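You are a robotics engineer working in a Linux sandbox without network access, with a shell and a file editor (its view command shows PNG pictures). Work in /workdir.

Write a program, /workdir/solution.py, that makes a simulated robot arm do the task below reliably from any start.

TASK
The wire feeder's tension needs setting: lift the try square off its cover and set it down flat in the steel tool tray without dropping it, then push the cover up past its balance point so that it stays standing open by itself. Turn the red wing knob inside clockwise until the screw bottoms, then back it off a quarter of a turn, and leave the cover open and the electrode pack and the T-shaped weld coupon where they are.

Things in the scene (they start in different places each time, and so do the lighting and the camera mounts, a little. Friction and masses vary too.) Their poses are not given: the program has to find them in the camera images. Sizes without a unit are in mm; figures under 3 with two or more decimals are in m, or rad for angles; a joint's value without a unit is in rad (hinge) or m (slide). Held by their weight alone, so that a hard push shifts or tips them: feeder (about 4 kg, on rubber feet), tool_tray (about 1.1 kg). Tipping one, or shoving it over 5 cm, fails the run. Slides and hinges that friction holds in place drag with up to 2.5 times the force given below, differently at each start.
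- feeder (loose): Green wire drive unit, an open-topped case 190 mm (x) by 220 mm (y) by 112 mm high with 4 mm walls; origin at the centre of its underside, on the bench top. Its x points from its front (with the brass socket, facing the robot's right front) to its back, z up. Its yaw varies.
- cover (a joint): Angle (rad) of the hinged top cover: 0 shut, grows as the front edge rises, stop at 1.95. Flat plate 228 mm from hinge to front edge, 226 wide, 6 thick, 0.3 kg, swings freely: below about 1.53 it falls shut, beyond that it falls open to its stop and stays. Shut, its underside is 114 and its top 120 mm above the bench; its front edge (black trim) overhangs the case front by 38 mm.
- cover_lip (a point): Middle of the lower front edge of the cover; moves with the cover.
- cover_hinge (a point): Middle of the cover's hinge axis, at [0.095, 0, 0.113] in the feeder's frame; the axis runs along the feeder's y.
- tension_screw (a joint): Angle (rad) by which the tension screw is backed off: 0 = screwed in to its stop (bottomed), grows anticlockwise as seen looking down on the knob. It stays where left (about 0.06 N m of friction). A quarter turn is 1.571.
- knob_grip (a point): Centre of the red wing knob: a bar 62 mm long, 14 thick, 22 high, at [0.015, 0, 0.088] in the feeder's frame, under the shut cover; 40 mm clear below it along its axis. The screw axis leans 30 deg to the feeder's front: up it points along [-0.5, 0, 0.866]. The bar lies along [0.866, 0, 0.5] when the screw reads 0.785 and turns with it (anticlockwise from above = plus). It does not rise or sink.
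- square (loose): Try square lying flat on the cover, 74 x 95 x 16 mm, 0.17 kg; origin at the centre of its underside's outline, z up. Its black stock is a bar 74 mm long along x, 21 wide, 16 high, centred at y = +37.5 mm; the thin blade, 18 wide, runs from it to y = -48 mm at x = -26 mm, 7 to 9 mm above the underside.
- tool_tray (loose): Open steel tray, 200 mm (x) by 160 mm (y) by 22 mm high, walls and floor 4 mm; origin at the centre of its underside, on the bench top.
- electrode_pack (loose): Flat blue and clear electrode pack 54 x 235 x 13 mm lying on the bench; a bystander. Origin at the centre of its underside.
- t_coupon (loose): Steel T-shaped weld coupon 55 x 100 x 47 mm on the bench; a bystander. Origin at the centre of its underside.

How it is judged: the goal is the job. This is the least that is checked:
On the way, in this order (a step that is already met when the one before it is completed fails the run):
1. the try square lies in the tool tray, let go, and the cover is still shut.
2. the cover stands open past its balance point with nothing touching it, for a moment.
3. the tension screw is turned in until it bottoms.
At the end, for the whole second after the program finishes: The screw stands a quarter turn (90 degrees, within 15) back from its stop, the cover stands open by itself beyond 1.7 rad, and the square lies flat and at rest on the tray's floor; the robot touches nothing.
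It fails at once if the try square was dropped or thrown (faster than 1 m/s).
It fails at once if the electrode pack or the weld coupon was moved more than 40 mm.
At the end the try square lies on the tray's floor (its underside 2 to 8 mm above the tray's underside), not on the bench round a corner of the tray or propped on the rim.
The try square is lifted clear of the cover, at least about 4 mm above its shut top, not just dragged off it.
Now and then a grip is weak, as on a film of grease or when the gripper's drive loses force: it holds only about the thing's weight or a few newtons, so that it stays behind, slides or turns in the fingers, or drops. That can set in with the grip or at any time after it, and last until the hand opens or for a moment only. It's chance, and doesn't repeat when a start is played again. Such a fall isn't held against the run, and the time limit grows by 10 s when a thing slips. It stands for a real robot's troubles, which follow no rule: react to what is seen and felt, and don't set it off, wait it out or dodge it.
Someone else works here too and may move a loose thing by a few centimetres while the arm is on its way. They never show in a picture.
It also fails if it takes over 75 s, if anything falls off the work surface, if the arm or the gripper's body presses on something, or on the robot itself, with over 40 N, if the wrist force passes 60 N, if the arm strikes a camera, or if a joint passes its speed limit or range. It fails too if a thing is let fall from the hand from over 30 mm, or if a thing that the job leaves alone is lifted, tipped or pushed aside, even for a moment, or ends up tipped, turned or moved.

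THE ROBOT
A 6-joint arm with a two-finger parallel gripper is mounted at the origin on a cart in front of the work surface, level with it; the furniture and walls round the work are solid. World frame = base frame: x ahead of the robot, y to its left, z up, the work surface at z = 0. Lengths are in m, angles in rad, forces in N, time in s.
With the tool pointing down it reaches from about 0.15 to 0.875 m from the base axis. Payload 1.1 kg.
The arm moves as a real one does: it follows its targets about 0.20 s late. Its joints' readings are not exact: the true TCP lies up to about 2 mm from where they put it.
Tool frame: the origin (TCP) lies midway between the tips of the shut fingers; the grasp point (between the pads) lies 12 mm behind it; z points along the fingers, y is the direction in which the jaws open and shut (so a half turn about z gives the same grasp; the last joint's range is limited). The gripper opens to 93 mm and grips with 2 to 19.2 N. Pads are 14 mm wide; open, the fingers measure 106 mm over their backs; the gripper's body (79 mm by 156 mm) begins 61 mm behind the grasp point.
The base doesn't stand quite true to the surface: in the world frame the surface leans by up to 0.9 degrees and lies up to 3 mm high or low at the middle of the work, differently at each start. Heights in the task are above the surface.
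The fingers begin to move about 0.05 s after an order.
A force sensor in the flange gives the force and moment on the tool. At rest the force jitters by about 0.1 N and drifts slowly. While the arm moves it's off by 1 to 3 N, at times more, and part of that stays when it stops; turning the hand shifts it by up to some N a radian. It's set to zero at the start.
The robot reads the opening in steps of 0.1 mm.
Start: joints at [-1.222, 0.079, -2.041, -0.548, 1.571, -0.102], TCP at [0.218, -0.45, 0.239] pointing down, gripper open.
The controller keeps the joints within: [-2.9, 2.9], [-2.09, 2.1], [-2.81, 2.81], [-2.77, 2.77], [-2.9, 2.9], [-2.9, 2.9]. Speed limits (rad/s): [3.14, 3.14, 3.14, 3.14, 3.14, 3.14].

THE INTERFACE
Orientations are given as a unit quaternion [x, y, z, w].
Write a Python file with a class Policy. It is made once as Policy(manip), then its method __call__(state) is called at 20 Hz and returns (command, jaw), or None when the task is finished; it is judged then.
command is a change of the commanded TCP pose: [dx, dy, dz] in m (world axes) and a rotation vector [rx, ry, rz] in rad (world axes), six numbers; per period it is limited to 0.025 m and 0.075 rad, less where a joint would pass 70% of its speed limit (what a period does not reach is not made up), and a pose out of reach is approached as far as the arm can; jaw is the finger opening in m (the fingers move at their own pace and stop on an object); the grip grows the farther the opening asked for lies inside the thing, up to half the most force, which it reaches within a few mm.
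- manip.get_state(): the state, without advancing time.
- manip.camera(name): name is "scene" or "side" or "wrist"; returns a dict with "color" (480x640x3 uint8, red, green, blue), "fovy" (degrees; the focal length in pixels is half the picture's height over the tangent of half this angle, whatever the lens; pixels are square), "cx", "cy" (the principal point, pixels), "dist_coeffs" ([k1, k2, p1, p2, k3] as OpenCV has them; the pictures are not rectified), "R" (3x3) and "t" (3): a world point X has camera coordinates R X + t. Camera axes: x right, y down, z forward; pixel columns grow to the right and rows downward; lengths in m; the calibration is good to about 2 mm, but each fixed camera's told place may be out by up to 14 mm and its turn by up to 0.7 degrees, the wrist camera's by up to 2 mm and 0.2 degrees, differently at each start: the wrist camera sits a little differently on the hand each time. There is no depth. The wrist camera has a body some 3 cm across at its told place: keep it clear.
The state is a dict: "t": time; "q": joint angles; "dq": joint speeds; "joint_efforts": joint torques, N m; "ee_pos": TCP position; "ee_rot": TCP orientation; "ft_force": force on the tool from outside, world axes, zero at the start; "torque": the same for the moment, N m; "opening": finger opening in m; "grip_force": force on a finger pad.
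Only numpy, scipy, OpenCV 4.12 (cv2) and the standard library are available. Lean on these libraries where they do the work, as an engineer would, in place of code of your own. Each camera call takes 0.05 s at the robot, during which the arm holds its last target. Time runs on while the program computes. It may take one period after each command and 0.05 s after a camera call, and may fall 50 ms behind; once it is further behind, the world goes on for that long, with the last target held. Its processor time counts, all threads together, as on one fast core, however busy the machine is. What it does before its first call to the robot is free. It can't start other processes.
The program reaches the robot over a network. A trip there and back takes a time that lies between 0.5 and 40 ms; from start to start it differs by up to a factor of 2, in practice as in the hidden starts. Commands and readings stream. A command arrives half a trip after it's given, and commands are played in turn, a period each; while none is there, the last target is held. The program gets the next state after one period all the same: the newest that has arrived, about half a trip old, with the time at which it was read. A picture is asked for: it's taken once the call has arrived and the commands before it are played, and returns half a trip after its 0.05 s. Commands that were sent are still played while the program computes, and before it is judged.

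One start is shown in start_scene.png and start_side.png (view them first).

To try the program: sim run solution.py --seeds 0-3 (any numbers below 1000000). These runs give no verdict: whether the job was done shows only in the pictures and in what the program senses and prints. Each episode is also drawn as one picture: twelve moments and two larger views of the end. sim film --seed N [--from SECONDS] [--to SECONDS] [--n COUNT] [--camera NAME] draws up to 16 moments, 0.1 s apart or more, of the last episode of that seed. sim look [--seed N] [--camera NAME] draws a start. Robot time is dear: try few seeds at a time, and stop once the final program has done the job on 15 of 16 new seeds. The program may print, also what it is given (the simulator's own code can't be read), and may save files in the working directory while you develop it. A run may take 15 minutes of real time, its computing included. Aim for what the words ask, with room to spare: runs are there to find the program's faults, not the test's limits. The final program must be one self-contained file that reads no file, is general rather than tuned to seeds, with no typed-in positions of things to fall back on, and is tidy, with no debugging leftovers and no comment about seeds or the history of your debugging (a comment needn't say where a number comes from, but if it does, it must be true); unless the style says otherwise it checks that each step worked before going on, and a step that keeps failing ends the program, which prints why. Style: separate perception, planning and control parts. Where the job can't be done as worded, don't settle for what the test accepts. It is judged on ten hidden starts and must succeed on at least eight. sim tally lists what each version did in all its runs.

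View /workdir/start_scene.png

View /workdir/start_side.png

```bash
cd /workdir; ls -la; sim --help; sim run --help; sim look --help; sim film --help; nproc; python3 -c "import cv2,scipy,numpy;print(cv2.__version__,scipy.__version__,numpy.__version__)"; python3 -c "import matplotlib"
```

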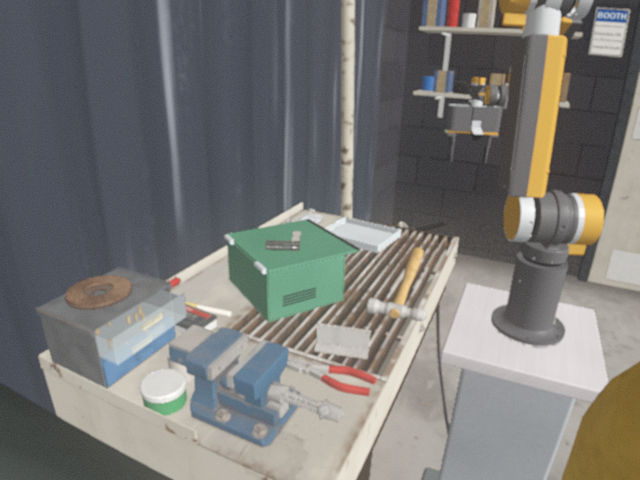

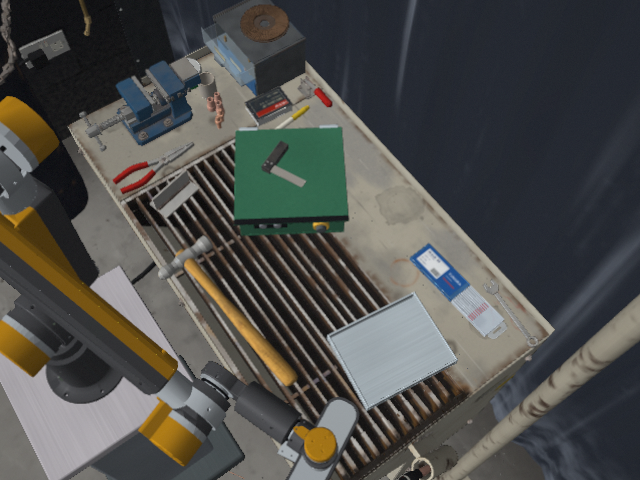

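```text
total 968
drwxr-xr-x  3 agent agent   4096 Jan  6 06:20 .
drwxr-xr-x 23 root  root    4096 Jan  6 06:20 ..
drwxr-xr-x  2 agent agent   4096 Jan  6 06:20 pics
-rw-r--r--  1 agent agent 497319 Jan  1  1970 start_scene.png
-rw-r--r--  1 agent agent 476733 Jan  1  1970 start_side.png
usage: sim [-h] {run,look,film,tally} ...

positional arguments:
  {run,look,film,tally}

options:
  -h, --help            show this help message and exit
usage: sim run [-h] [--seeds SEEDS] [--film] program

positional arguments:
  program

options:
  -h, --help     show this help message and exit
  --seeds SEEDS
  --film
usage: sim look [-h] [--seed SEED] [--camera CAMERA]

options:
  -h, --help       show this help message and exit
  --seed SEED
  --camera CAMERA
usage: sim film [-h] [--seed SEED] [--from START] [--to STOP] [--n N]
                [--camera CAMERA]

options:
  -h, --help       show this help message and exit
  --seed SEED
  --from START
  --to STOP
  --n N
  --camera CAMERA
4
4.12.0 1.16.1 2.3.5
Traceback (most recent call last):
  File "<string>", line 1, in <module>
    import matplotlib
ModuleNotFoundError: No module named 'matplotlib'
```

```bash
cd /workdir; for s in 0 1 2 3 4 5; do sim look --seed $s --camera side; done; sim look --seed 0 --camera wrist; sim look --seed 0; ls pics; sim tally
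```

```text
picture: /workdir/pics/look_1.png
picture: /workdir/pics/look_2.png
picture: /workdir/pics/look_3.png
picture: /workdir/pics/look_4.png
picture: /workdir/pics/look_5.png
picture: /workdir/pics/look_6.png
picture: /workdir/pics/look_7.png
picture: /workdir/pics/look_8.png
look_1.png
look_2.png
look_3.png
look_4.png
look_5.png
look_6.png
look_7.png
look_8.png
no runs yet
```

```bash
cd /workdir; python3 -c "
import cv2,numpy as np
im=[cv2.imread(f'pics/look_{i}.png') for i in range(1,9)]
print([i.shape for i in im])
cv2.imwrite('m.png',np.vstack([np.hstack(im[0:3]),np.hstack(im[3:6])]))
cv2.imwrite('m2.png',np.hstack(im[6:8]))"
```

View /workdir/m.png

View /workdir/m2.png

```text
[(480, 640, 3), (480, 640, 3), (480, 640, 3), (480, 640, 3), (480, 640, 3), (480, 640, 3), (480, 640, 3), (480, 640, 3)]
```

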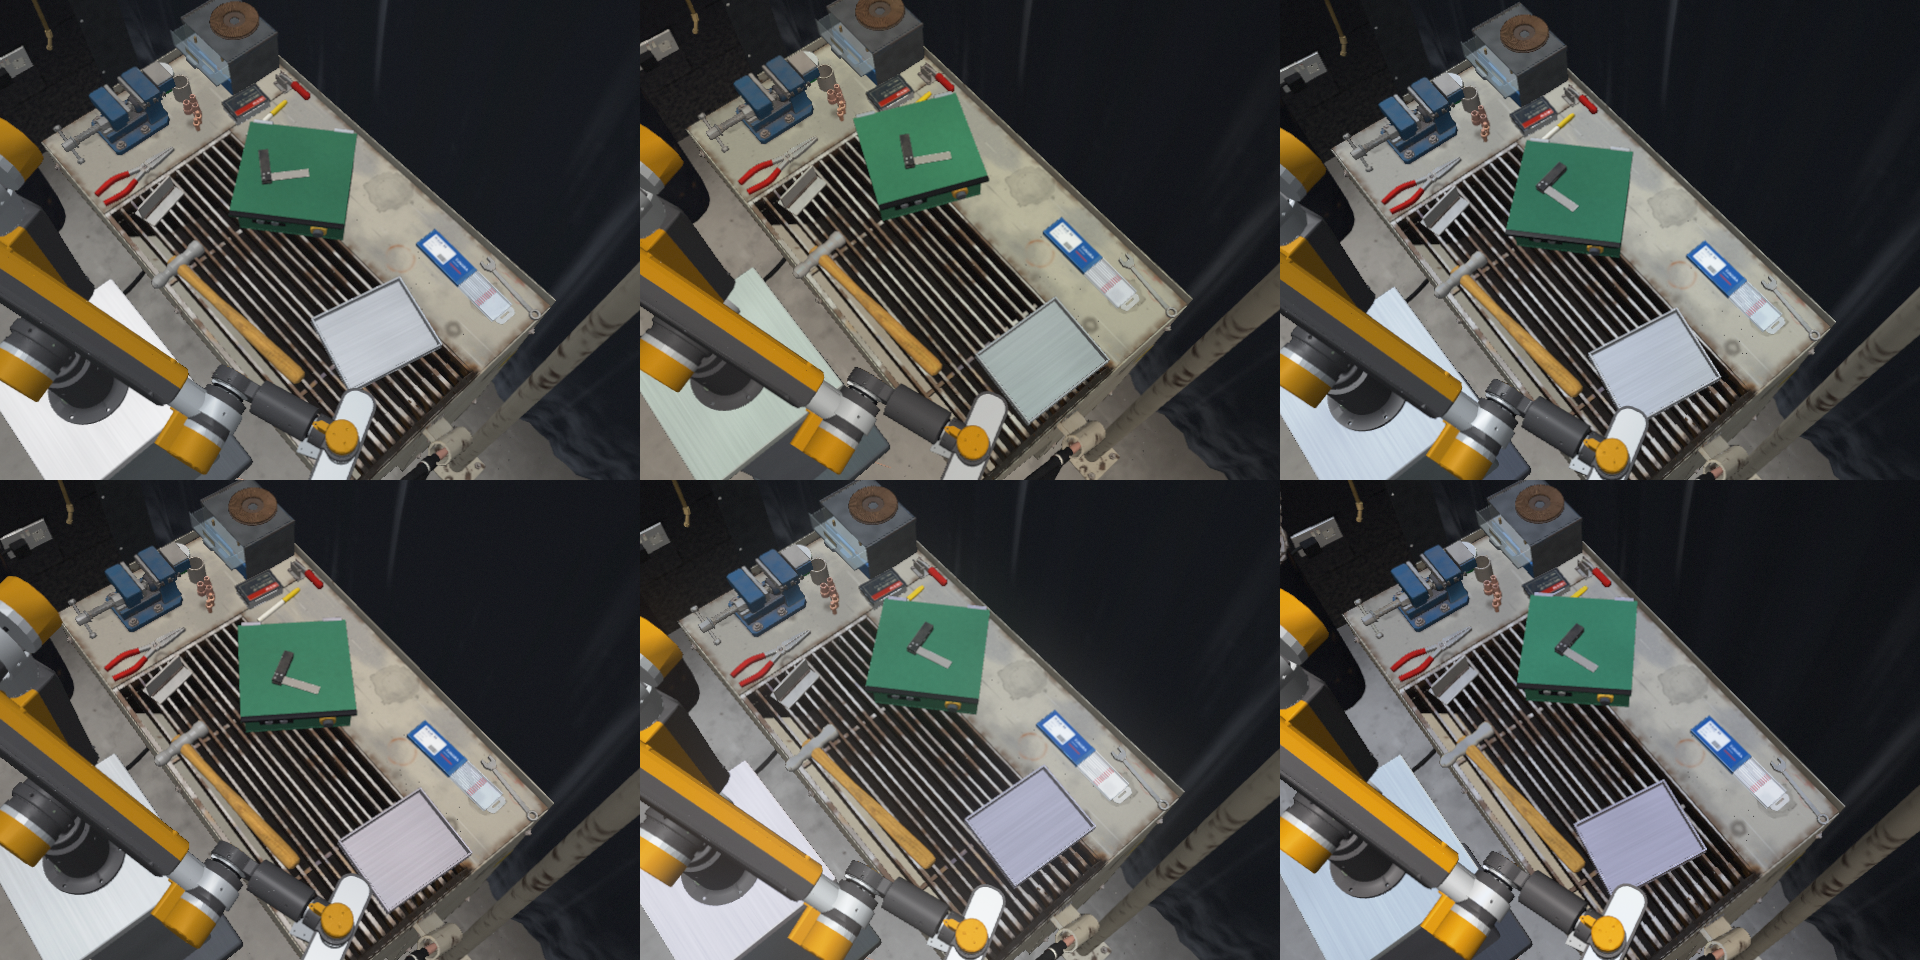

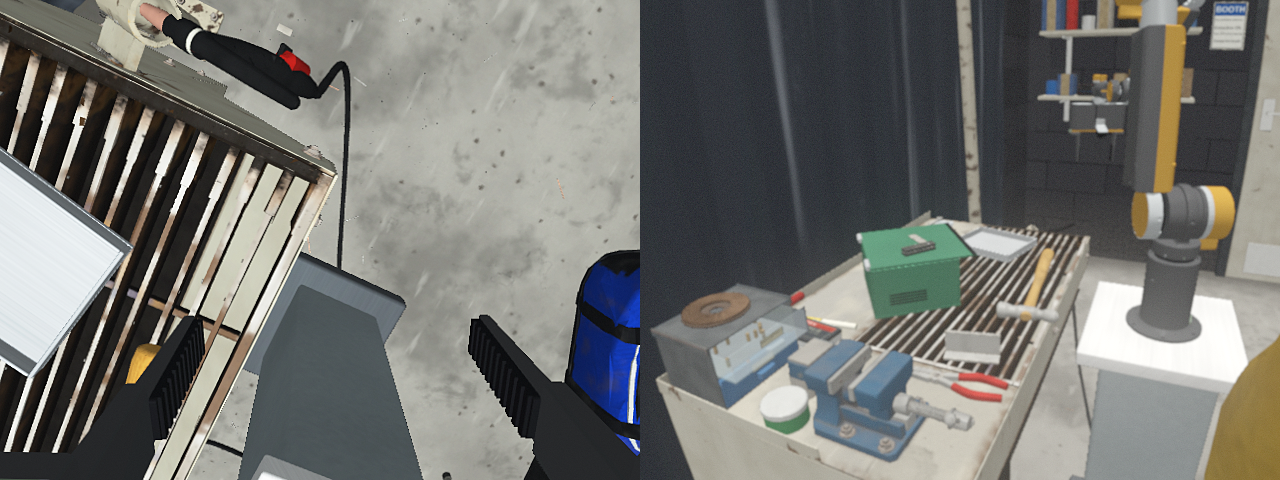

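```bash
cd /workdir; mkdir -p dev; cat > dev/p0.py <<'E'
import numpy as np, pickle
class Policy:
    def __init__(s,m):
        s.m=m; s.n=0
    def __call__(s,st):
        print(st)
        c={n:s.m.camera(n) for n in('scene','side','wrist')}
        for n in c: print(n,{k:v for k,v in c[n].items() if k!='color'}, -np.array(c[n]['R']).T@c[n]['t'])
        pickle.dump((st,c),open('/workdir/dev/p0.pkl','wb'))
        return None
E
time sim run dev/p0.py --seeds 0; ls dev
```

```text
seed 0: ran (1.45 s)
  peaks (forces smoothed over 0.04 s; joint_speed as a share of its limit): {'wrist_N': 0.01, 'joint_speed': 0.0}
  printed:
    {'t': 0.0, 'q': array([-1.22229919,  0.07924777, -2.04053513, -0.54761784,  1.57080164,
           -0.10230492]), 'dq': array([ 0.0008361 , -0.0003742 , -0.00167816, -0.00032248, -0.00111656,
           -0.0006407 ]), 'joint_efforts': array([-1.37196234e-02, -9.72807147e+00,  9.57190209e+00, -1.70339980e+00,
           -8.39041855e-03,  1.49070252e-02]), 'ee_pos': array([ 0.21779926, -0.44987427,  0.23811757]), 'ee_rot': array([ 8.47256434e-01, -5.31183647e-01, -5.38046622e-04, -4.22935859e-04]), 'ft_force': array([0., 0., 0.]), 'torque': array([-5.02848852e-05, -7.07524400e-04,  4.27988868e-04]), 'grip_force': 0.0, 'opening': 0.09313199999999999}
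    scene {'fovy': 56.3043672565364, 'cx': 316.58525908095555, 'cy': 239.42054278511296, 'dist_coeffs': array([-0.09379612,  0.        ,  0.        ,  0.        ,  0.        ]), 'R': array([[-0.91745555, -0.39705283, -0.02498739],
           [-0.12541498,  0.34825409, -0.92897264],
           [ 0.37755318, -0.84915731, -0.36930402]]), 't': array([0.41055501, 0.17333555, 0.89903737])} [0.05897043 0.86607137 0.50330079]
    side {'fovy': 39.24315173742968, 'cx': 315.0241816370767, 'cy': 229.02801458157546, 'dist_coeffs': array([0.04069617, 0.        , 0.        , 0.        , 0.        ]), 'R': array([[ 0.75290721, -0.65762972, -0.0255712 ],
           [-0.5876506 , -0.65428045, -0.47600826],
           [ 0.29630645,  0.37341698, -0.87906897]]), 't': array([-0.41260554,  0.28842295,  1.27331626])} [ 0.10285379 -0.55811008  1.2460737 ]
    wrist {'fovy': 56.24290285498081, 'cx': 316.1078944400274, 'cy': 240.35669774036558, 'dist_coeffs': array([-0.02636062,  0.        ,  0.        ,  0.        ,  0.        ]), 'R': array([[-9.00168327e-01, -4.35542151e-01,  1.33963596e-04],
           [-4.17002604e-01,  8.61939927e-01,  2.88389303e-01],
           [-1.25721166e-01,  2.59543053e-01, -9.57513233e-01]]), 't': array([0.00744369, 0.44141498, 0.53025171])} [ 0.25743563 -0.5148543   0.38042267]
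1 run
p0.pkl
p0.py

real	0m7.478s
user	0m0.039s
sys	0m0.009s
```

```bash
cd /workdir; cat > dev/a0.py <<'E'
import pickle,numpy as np,cv2
from scipy.spatial.transform import Rotation as Ro
np.set_printoptions(precision=4,suppress=True)
st,c=pickle.load(open('dev/p0.pkl','rb'))
R=Ro.from_quat(st['ee_rot']).as_matrix();print(R)
w=c['wrist'];print(R.T@(-w['R'].T@w['t']-st['ee_pos']));print(R.T@w['R'].T)
def bp(c,uv,z):
    f=240/np.tan(np.radians(c['fovy'])/2);K=np.array([[f,0,c['cx']],[0,f,c['cy']],[0,0,1]])
    n=cv2.undistortPoints(np.array(uv,float).reshape(-1,1,2),K,c['dist_coeffs']).reshape(-1,2)
    d=np.c_[n,np.ones(len(n))]@c['R'];o=-c['R'].T@c['t']
    return o+d*((z-o[2])/d[:,2])[:,None]
s=c['side']
print('cover',bp(s,[(249,122),(356,131),(348,226),(230,215)],.12))
print('sq',bp(s,[(264,150),(267,182),(308,173)],.13))
print('tray',bp(s,[(311,318),(400,278),(441,343),(348,392)],.022))
print('bench',bp(s,[(42,145),(555,300),(290,65)],0))
print('hammer',bp(s,[(160,280),(200,245),(300,378)],0.02))
print('coupon',bp(s,[(160,203)],0.02),'pack',bp(s,[(425,238),(508,316)],0.01))
print('pole',bp(s,[(455,445)],0.0))
E
python3 dev/a0.py
```

```text
[[ 0.4357 -0.9001 -0.0005]
 [-0.9001 -0.4357  0.0013]
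 [-0.0014 -0.0001 -1.    ]]
[ 0.0756 -0.0074 -0.1424]
[[-0.0002 -0.9579 -0.2871]
 [ 1.     -0.0002  0.0002]
 [-0.0003 -0.2871  0.9579]]
cover [[ 0.5469  0.2034  0.12  ]
 [ 0.6963  0.0367  0.12  ]
 [ 0.5335 -0.1168  0.12  ]
 [ 0.3805  0.0531  0.12  ]]
sq [[0.5217 0.1213 0.13  ]
 [0.4779 0.0581 0.13  ]
 [0.5515 0.02   0.13  ]]
tray [[ 0.3813 -0.18    0.022 ]
 [ 0.5682 -0.2338  0.022 ]
 [ 0.5314 -0.3801  0.022 ]
 [ 0.338  -0.3327  0.022 ]]
bench [[ 0.2044  0.5487  0.    ]
 [ 0.7692 -0.4629  0.    ]
 [ 0.7749  0.352   0.    ]]
hammer [[ 0.2093  0.0826  0.02  ]
 [ 0.3158  0.0925  0.02  ]
 [ 0.2895 -0.2545  0.02  ]]
coupon [[0.3122 0.2304 0.02  ]] pack [[ 0.6744 -0.2005  0.01  ]
 [ 0.6711 -0.4258  0.01  ]]
pole [[ 0.421  -0.5235  0.    ]]
```

```bash
cd /workdir; cat > dev/base.txt <<'E'
import numpy as np, pickle, cv2
from scipy.spatial.transform import Rotation as Ro
def tool(yaw,tilt=0,spin=0):
    return Ro.from_euler('z',yaw)*Ro.from_euler('y',-tilt)*Ro.from_euler('x',np.pi)*Ro.from_euler('z',spin)
class Base:
    def __init__(s,m):
        s.m=m; s.g=None; s.log=[]; s.shots=[]; s.jaw=0.093
    def __call__(s,st):
        s.st=st
        if s.g is None:
            s.p=st['ee_pos'].copy(); s.r=Ro.from_quat(st['ee_rot']); s.g=s.run()
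        s.log.append(dict(st,cp=s.p.copy(),cr=s.r.as_quat(),jaw=s.jaw))
        try: c=next(s.g)
        except StopIteration:
            pickle.dump((s.log,s.shots),open('/workdir/dev/%s.pkl'%s.name,'wb')); return None
        return c,s.jaw
    def wait(s,n):
        for i in range(n): yield np.zeros(6)
    def move(s,p,r,v=0.25,w=0.9):
        p0=s.p.copy();r0=s.r;d=np.array(p)-p0;rv=(r*r0.inv()).as_rotvec()
        n=int(np.ceil(1.5*max(np.linalg.norm(d)/v,np.linalg.norm(rv)/w,0.2)*20))
        u=np.linspace(0,1,n+1);u=u*u*(3-2*u)
        for du in np.diff(u):
            s.p=s.p+d*du;s.r=Ro.from_rotvec(rv*du)*s.r
            yield np.r_[d*du,rv*du]
    def shot(s,*names):
        for n in names: s.shots.append((n,s.st,s.m.camera(n)))
E
cat dev/base.txt - > dev/p1.py <<'E'
class Policy(Base):
    name='p1'
    def run(s):
        s.shot('side')
        yield from s.move((0.42,-0.28,0.25),tool(-0.3)); yield from s.wait(12); s.shot('wrist')
        y=np.radians(46)
        yield from s.move((0.52,0.02,0.30),tool(y)); yield from s.wait(12); s.shot('wrist','side')
        yield from s.move((0.50,0.08,0.19),tool(y+0.2)); yield from s.wait(12); s.shot('wrist','side')
        yield from s.move((0.45,0.0,0.22),tool(y)); s.jaw=0.0
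        yield from s.move((0.42,-0.07,0.13),tool(y,0.9)); yield from s.wait(12); s.shot('wrist','side','scene')
        yield from s.move((0.5,0.0,0.25),tool(y,0.52,0.5)); yield from s.wait(12); s.shot('wrist','side','scene')
E
sim run dev/p1.py --seeds 0
cat > dev/sh.py <<'E'
import pickle,sys,cv2,numpy as np
log,sh=pickle.load(open(sys.argv[1],'rb'))
im=[c['color'][...,::-1] for n,s,c in sh]
if len(sys.argv)>2: im=[im[int(i)] for i in sys.argv[2:]]
while len(im)%3: im.append(im[0]*0)
cv2.imwrite('m.png',np.vstack([np.hstack(im[i:i+3]) for i in range(0,len(im),3)]))
for n,s,c in sh: print(n,round(s['t'],2),s['q'].round(3),s['ee_pos'].round(4))
E
python3 dev/sh.py dev/p1.pkl
```

View /workdir/m.png

```text
seed 0: ran (12.41 s)
  peaks (forces smoothed over 0.04 s; joint_speed as a share of its limit): {'wrist_N': 0.7, 'joint_speed': 0.39}
seed 0 drawn, picture: /workdir/pics/film_2_0.png
1 run
side 0.0 [-1.222  0.079 -2.041 -0.548  1.571 -0.102] [ 0.2178 -0.4499  0.2381]
wrist 2.25 [-0.69   0.073 -2.01  -0.514  1.571 -0.39 ] [ 0.4199 -0.2804  0.2504]
wrist 4.85 [-0.061  0.054 -1.883 -0.367  1.572 -0.863] [0.52   0.0197 0.3004]
side 4.85 [-0.061  0.054 -1.883 -0.367  1.572 -0.863] [0.52   0.0197 0.3004]
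wrist 6.35 [ 0.057  0.173 -2.089 -0.693  1.572 -0.946] [0.5002 0.0797 0.1907]
side 6.35 [ 0.057  0.173 -2.089 -0.693  1.572 -0.946] [0.5002 0.0797 0.1907]
wrist 9.16 [-0.676  0.386 -2.591 -1.522  2.467 -1.424] [ 0.4202 -0.07    0.1307]
side 9.16 [-0.676  0.386 -2.591 -1.522  2.467 -1.424] [ 0.4202 -0.07    0.1307]
scene 9.16 [-0.676  0.386 -2.591 -1.522  2.467 -1.424] [ 0.4202 -0.07    0.1307]
wrist 10.96 [-0.284  0.032 -2.27  -0.992  2.027 -0.525] [ 4.999e-01 -4.000e-04  2.500e-01]
side 10.96 [-0.284  0.032 -2.27  -0.992  2.027 -0.525] [ 4.999e-01 -4.000e-04  2.500e-01]
scene 10.96 [-0.284  0.032 -2.27  -0.992  2.027 -0.525] [ 4.999e-01 -4.000e-04  2.500e-01]
```

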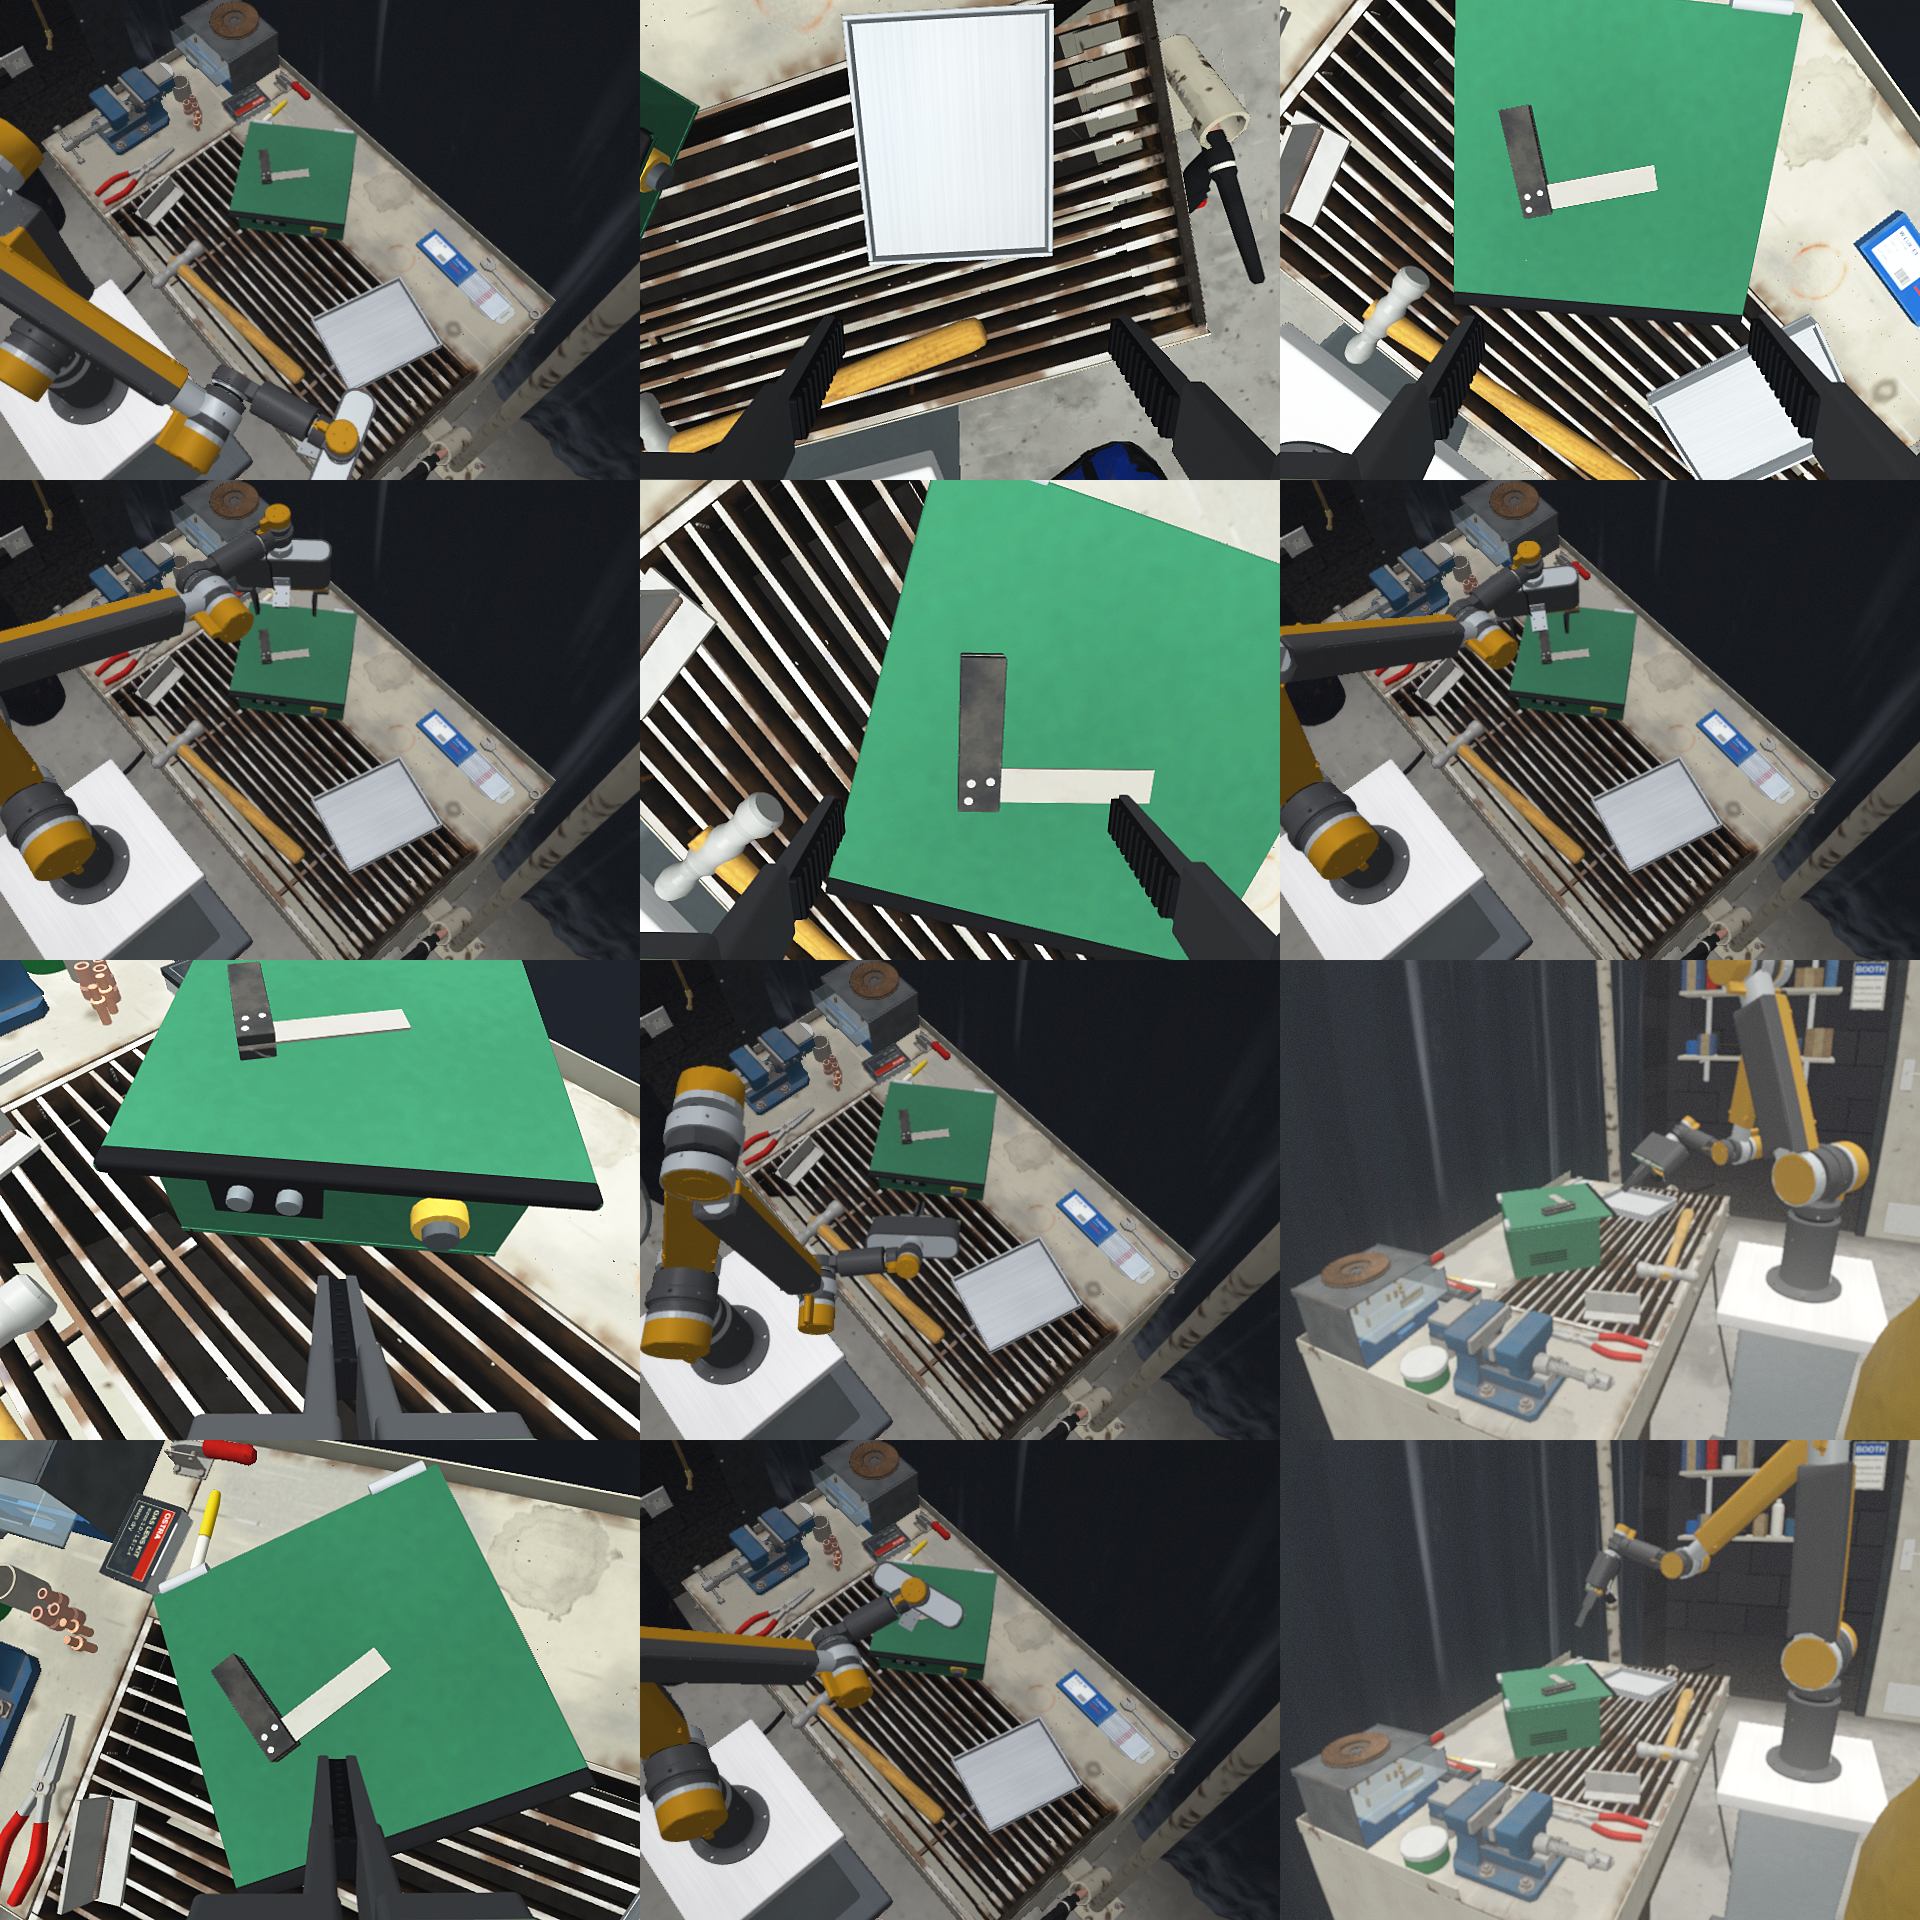

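```bash
cd /workdir; cat > dev/kin.py <<'E'
import pickle,numpy as np
from scipy.spatial.transform import Rotation as Ro
from scipy.optimize import least_squares
np.set_printoptions(precision=4,suppress=True,linewidth=150)
def Rz(a): return Ro.from_euler('z',a).as_matrix()
def Ry(a): return Ro.from_euler('y',a).as_matrix()
def Rx(a): return Ro.from_euler('x',a).as_matrix()
def fk(q,L,sg=(1,1)):
    R=Rz(q[0]);p=np.array([0,0,L[0]]);P=[p]
    R=R@Ry(q[1]);p=p+R@[L[7],0,L[1]];P.append(p)
    R=R@Ry(-q[2]);p=p+R@[L[8],L[3],L[2]];P.append(p)
    R=R@Ry(q[3]);p=p+R@[0,0,L[4]];P.append(p)
    R=R@Rz(sg[0]*(q[4]-np.pi/2))@Ry(np.pi/2)@Rz(sg[1]*q[5]+np.pi)
    p=p+R@[L[6],0,L[5]];P.append(p)
    return p,R,P
if __name__=='__main__':
    log,sh=pickle.load(open('dev/p1.pkl','rb'))
    for sg in[(1,1),(1,-1),(-1,1),(-1,-1)]:
        def f(L): return np.concatenate([fk(s['q'],L,sg)[0]-s['ee_pos'] for s in log[::4]])
        r=least_squares(f,np.ones(9)*.1)
        print(sg,r.x,np.abs(r.fun).max(),[Ro.from_matrix(fk(s['q'],r.x,sg)[1].T@Ro.from_quat(s['ee_rot']).as_matrix()).as_rotvec() for s in log[::100]])
    for s in log[25:60]: print(round(s['t'],3),(s['cp']-s['ee_pos'])*1e3,s['ft_force'],s['torque'])
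    for s in log[::6]: print(round(s['t'],3),s['opening'],s['grip_force'],s['ft_force'],s['torque'])
E
python3 dev/kin.py
```

```text
(1, 1) [0.2402 0.3952 0.373  0.0511 0.148  0.2013 0.     0.     0.    ] 3.0419677887749685e-10 [array([-0., -0.,  0.]), array([-0., -0., -0.]), array([-0., -0.,  0.])]
(1, -1) [ 0.2402  0.3953  0.373   0.0511  0.148   0.2013 -0.     -0.     -0.    ] 3.857468788837082e-10 [array([-0.    , -0.    , -0.2046]), array([-0.    , -0.    , -1.7358]), array([-0.    ,  0.    , -1.1156])]
(-1, 1) [ 0.0424  0.0852  0.257   0.0601  0.3969 -0.1803 -0.009  -0.1491 -0.0668] 0.05557911909370533 [array([0., 0., 0.]), array([ 0.0014,  0.0017, -0.    ]), array([0.8039, 0.5015, 0.    ])]
(-1, -1) [ 0.0166  0.1014  0.2497  0.0622  0.3814 -0.1809  0.0129 -0.1484 -0.073 ] 0.052571183349489126 [array([ 0.    , -0.    , -0.2046]), array([ 0.0025, -0.    , -1.7358]), array([ 0.9951,  0.    , -1.0274])]
1.3 [28.5112 23.8445  0.4851] [-5.0772 -0.6219 -0.3382] [0.0031 0.148  0.0262]
1.35 [26.6218 22.1537  0.3801] [-4.5444 -0.0512 -1.3243] [-0.0193  0.1431  0.023 ]
1.4 [24.4513 20.2322  0.2669] [-4.282   0.7775 -0.6609] [0.0071 0.1384 0.0298]
1.45 [22.003  18.0739  0.1378] [-4.5969 -1.5599 -0.2536] [-0.0247  0.1436  0.0287]
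1.5 [19.2739 15.6759 -0.0072] [-4.4647  0.22   -0.2544] [-0.0029  0.149   0.0324]
1.55 [16.2503 13.0261 -0.164 ] [-4.7976 -0.2647 -0.1263] [-0.0162  0.1589  0.0365]
1.6 [12.9229 10.2473 -0.3273] [-4.7262  0.1645 -0.3053] [-0.0078  0.143   0.0314]
1.65 [ 9.3093  7.3338 -0.4512] [-4.3869 -0.0363  0.1829] [-0.0081  0.1454  0.0226]
1.7 [ 6.0511  4.7211 -0.501 ] [-5.0406 -1.1045 -0.2744] [-0.0232  0.1594  0.0462]
1.75 [ 3.7593  2.901  -0.4826] [-4.4945 -0.4387 -0.7901] [-0.0207  0.1557  0.0328]
1.8 [ 2.3082  1.7723 -0.4439] [-5.0882 -0.9915 -0.3111] [-0.0376  0.1606  0.0352]
1.85 [ 1.4469  1.1464 -0.4229] [-4.7271 -0.8446 -0.384 ] [-0.0348  0.1574  0.0364]
1.9 [ 0.9479  0.824  -0.422 ] [-4.901  -0.9161 -0.2956] [-0.034   0.1717  0.0322]
1.95 [ 0.6599  0.6631 -0.4286] [-4.6785 -0.9321 -0.2455] [-0.0227  0.1665  0.0475]
2.0 [ 0.4808  0.5778 -0.4373] [-5.0736 -1.2064 -0.148 ] [-0.04    0.1745  0.0394]
2.05 [ 0.3648  0.5244 -0.4427] [-5.0547 -1.1534 -0.6258] [-0.0337  0.1766  0.0398]
2.1 [ 0.2793  0.48   -0.4438] [-5.1803 -1.0601 -0.4497] [-0.0344  0.1776  0.0375]
2.15 [ 0.2124  0.4385 -0.4406] [-5.242  -0.8043 -0.8329] [-0.0262  0.1783  0.0493]
2.2 [ 0.1585  0.3966 -0.4345] [-5.4332 -0.9012 -0.6154] [-0.0255  0.1784  0.0341]
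2.25 [ 0.1149  0.3604 -0.4336] [-5.4573 -0.7441 -0.6415] [-0.0374  0.1776  0.0492]
2.35 [ 0.2254  0.8588 -0.3291] [-5.2777 -1.0962 -0.2807] [-0.0263  0.1914  0.0434]
2.4 [ 0.7534  2.5003 -0.0416] [-5.3704 -0.7154 -0.5898] [-0.0291  0.1806  0.0314]
2.45 [1.5432 5.0145 0.4414] [-5.5092 -0.7795 -0.5463] [-0.0325  0.1856  0.0369]
2.5 [2.4406 8.1126 1.1236] [-5.5505 -1.4812 -0.3828] [-0.0542  0.1834  0.0361]
2.55 [ 3.3399 11.5095  1.9423] [-5.4103 -1.6086 -0.607 ] [-0.0624  0.1809  0.0267]
2.6 [ 4.1836 14.9987  2.3985] [-5.479  -1.9617 -0.3329] [-0.0631  0.1817  0.0317]
2.65 [ 5.2015 18.2237  2.8452] [-4.9723 -1.7535 -0.3702] [-0.0641  0.1843  0.0344]
2.7 [ 6.2858 21.1941  3.3094] [-5.5723 -1.2129 -1.0161] [-0.0673  0.2006  0.035 ]
2.75 [ 7.3104 23.98    3.7213] [-5.4157 -1.2321 -0.846 ] [-0.074   0.1899  0.0431]
2.8 [ 8.2395 26.5857  4.0779] [-4.9548 -2.0468 -1.0791] [-0.0747  0.1914  0.0348]
2.85 [ 9.0794 29.01    4.4074] [-5.6497 -2.8292  0.1532] [-0.0887  0.2033  0.0485]
2.9 [ 9.8335 31.2432  4.7132] [-5.292  -2.6601  0.0629] [-0.0766  0.195   0.0337]
2.95 [10.484  33.2943  4.9943] [-5.6407 -2.0319  0.3134] [-0.0733  0.2158  0.0487]
3.0 [11.058  35.1664  5.2603] [-6.6168 -3.9208  0.0914] [-0.0837  0.1967  0.0411]
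3.05 [11.566  36.8397  5.5067] [-6.1042 -3.4185  0.377 ] [-0.0949  0.1922  0.0388]
0.0 0.09313199999999999 0.0 [0. 0. 0.] [-0.0001 -0.0007  0.0004]
0.35 0.093015 0.0 [-0.6666  0.7422  0.5039] [-0.0172  0.0398  0.0007]
0.65 0.093015 0.0 [-1.7334  0.8959  0.1568] [ 0.0031  0.0473 -0.003 ]
0.95 0.093015 0.0 [-3.1438 -1.1    -0.6392] [-0.0005  0.0784  0.0096]
1.25 0.093015 0.0 [-4.1731 -0.4557  0.0411] [-0.0198  0.117   0.0125]
1.55 0.093015 0.0 [-4.7976 -0.2647 -0.1263] [-0.0162  0.1589  0.0365]
1.85 0.093015 0.0 [-4.7271 -0.8446 -0.384 ] [-0.0348  0.1574  0.0364]
2.15 0.093015 0.0 [-5.242  -0.8043 -0.8329] [-0.0262  0.1783  0.0493]
2.5 0.093015 0.0 [-5.5505 -1.4812 -0.3828] [-0.0542  0.1834  0.0361]
2.8 0.093015 0.0 [-4.9548 -2.0468 -1.0791] [-0.0747  0.1914  0.0348]
3.1 0.093015 0.0 [-5.6437 -1.5978  0.2459] [-0.087   0.2144  0.057 ]
3.4 0.093015 0.0 [-7.8932 -4.3316  0.4136] [-0.1152  0.2564  0.0636]
3.7 0.093015 0.0 [-7.5981 -5.6831  0.1836] [-0.1657  0.2476  0.0905]
4.0 0.093015 0.0 [-8.628  -5.6574 -0.503 ] [-0.1774  0.2604  0.0761]
4.3 0.093015 0.0 [-7.3368 -7.2134 -0.1811] [-0.2198  0.2455  0.0985]
4.6 0.093015 0.0 [-7.4694 -7.349  -0.1118] [-0.2417  0.2646  0.0995]
5.0 0.093015 0.0 [-7.9539 -7.447  -0.0578] [-0.2496  0.2677  0.0995]
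5.3 0.093015 0.0 [-6.6655 -7.8339 -0.2296] [-0.2486  0.2457  0.0947]
5.6 0.093015 0.0 [-7.6698 -7.8563  0.4742] [-0.2254  0.249   0.1067]
5.9 0.093015 0.0 [-7.3591 -9.1626  0.2528] [-0.2603  0.2575  0.0998]
6.2 0.093015 0.0 [-7.0423 -8.3121  0.0797] [-0.2778  0.2345  0.1116]
6.608 0.093015 0.0 [-6.8948 -7.9028 -0.4149] [-0.2509  0.2223  0.1041]
6.908 0.093015 0.0 [-8.0929 -6.9612  0.3278] [-0.2301  0.2298  0.0918]
7.208 0.074646 0.0 [-7.7765 -7.0754  0.0281] [-0.2393  0.2491  0.0967]
7.508 0.002106 0.0 [-7.5461 -6.1267 -0.4286] [-0.2243  0.2606  0.0937]
7.808 0.000468 0.0 [-6.5608 -6.3477 -1.6278] [-0.3198  0.3068  0.0982]
8.108 0.000468 0.0 [-6.773  -6.4644 -1.948 ] [-0.3872  0.3821  0.0952]
8.408 0.000468 0.0 [-6.3941 -6.0343 -3.1643] [-0.439   0.4163  0.0868]
8.708 0.000468 0.0 [-5.8467 -5.8106 -3.4732] [-0.4607  0.4329  0.0896]
9.008 0.000468 0.0 [-5.8794 -5.2283 -3.5788] [-0.4608  0.4206  0.1065]
9.458 0.000468 0.0 [-5.922  -5.6961 -3.5677] [-0.4782  0.4271  0.0832]
9.758 0.000468 0.0 [-6.1447 -5.5715 -3.7915] [-0.4608  0.447   0.0921]
10.058 0.000468 0.0 [-6.1773 -3.2491 -2.6   ] [-0.3679  0.3883  0.1002]
10.358 0.000468 0.0 [-6.6397 -4.5898 -1.4966] [-0.289   0.3556  0.1091]
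10.658 0.000468 0.0 [-6.2618 -4.2633 -1.3369] [-0.2972  0.3542  0.1011]
10.958 0.000468 0.0 [-6.9024 -3.5849 -1.7413] [-0.2848  0.3555  0.1114]
```

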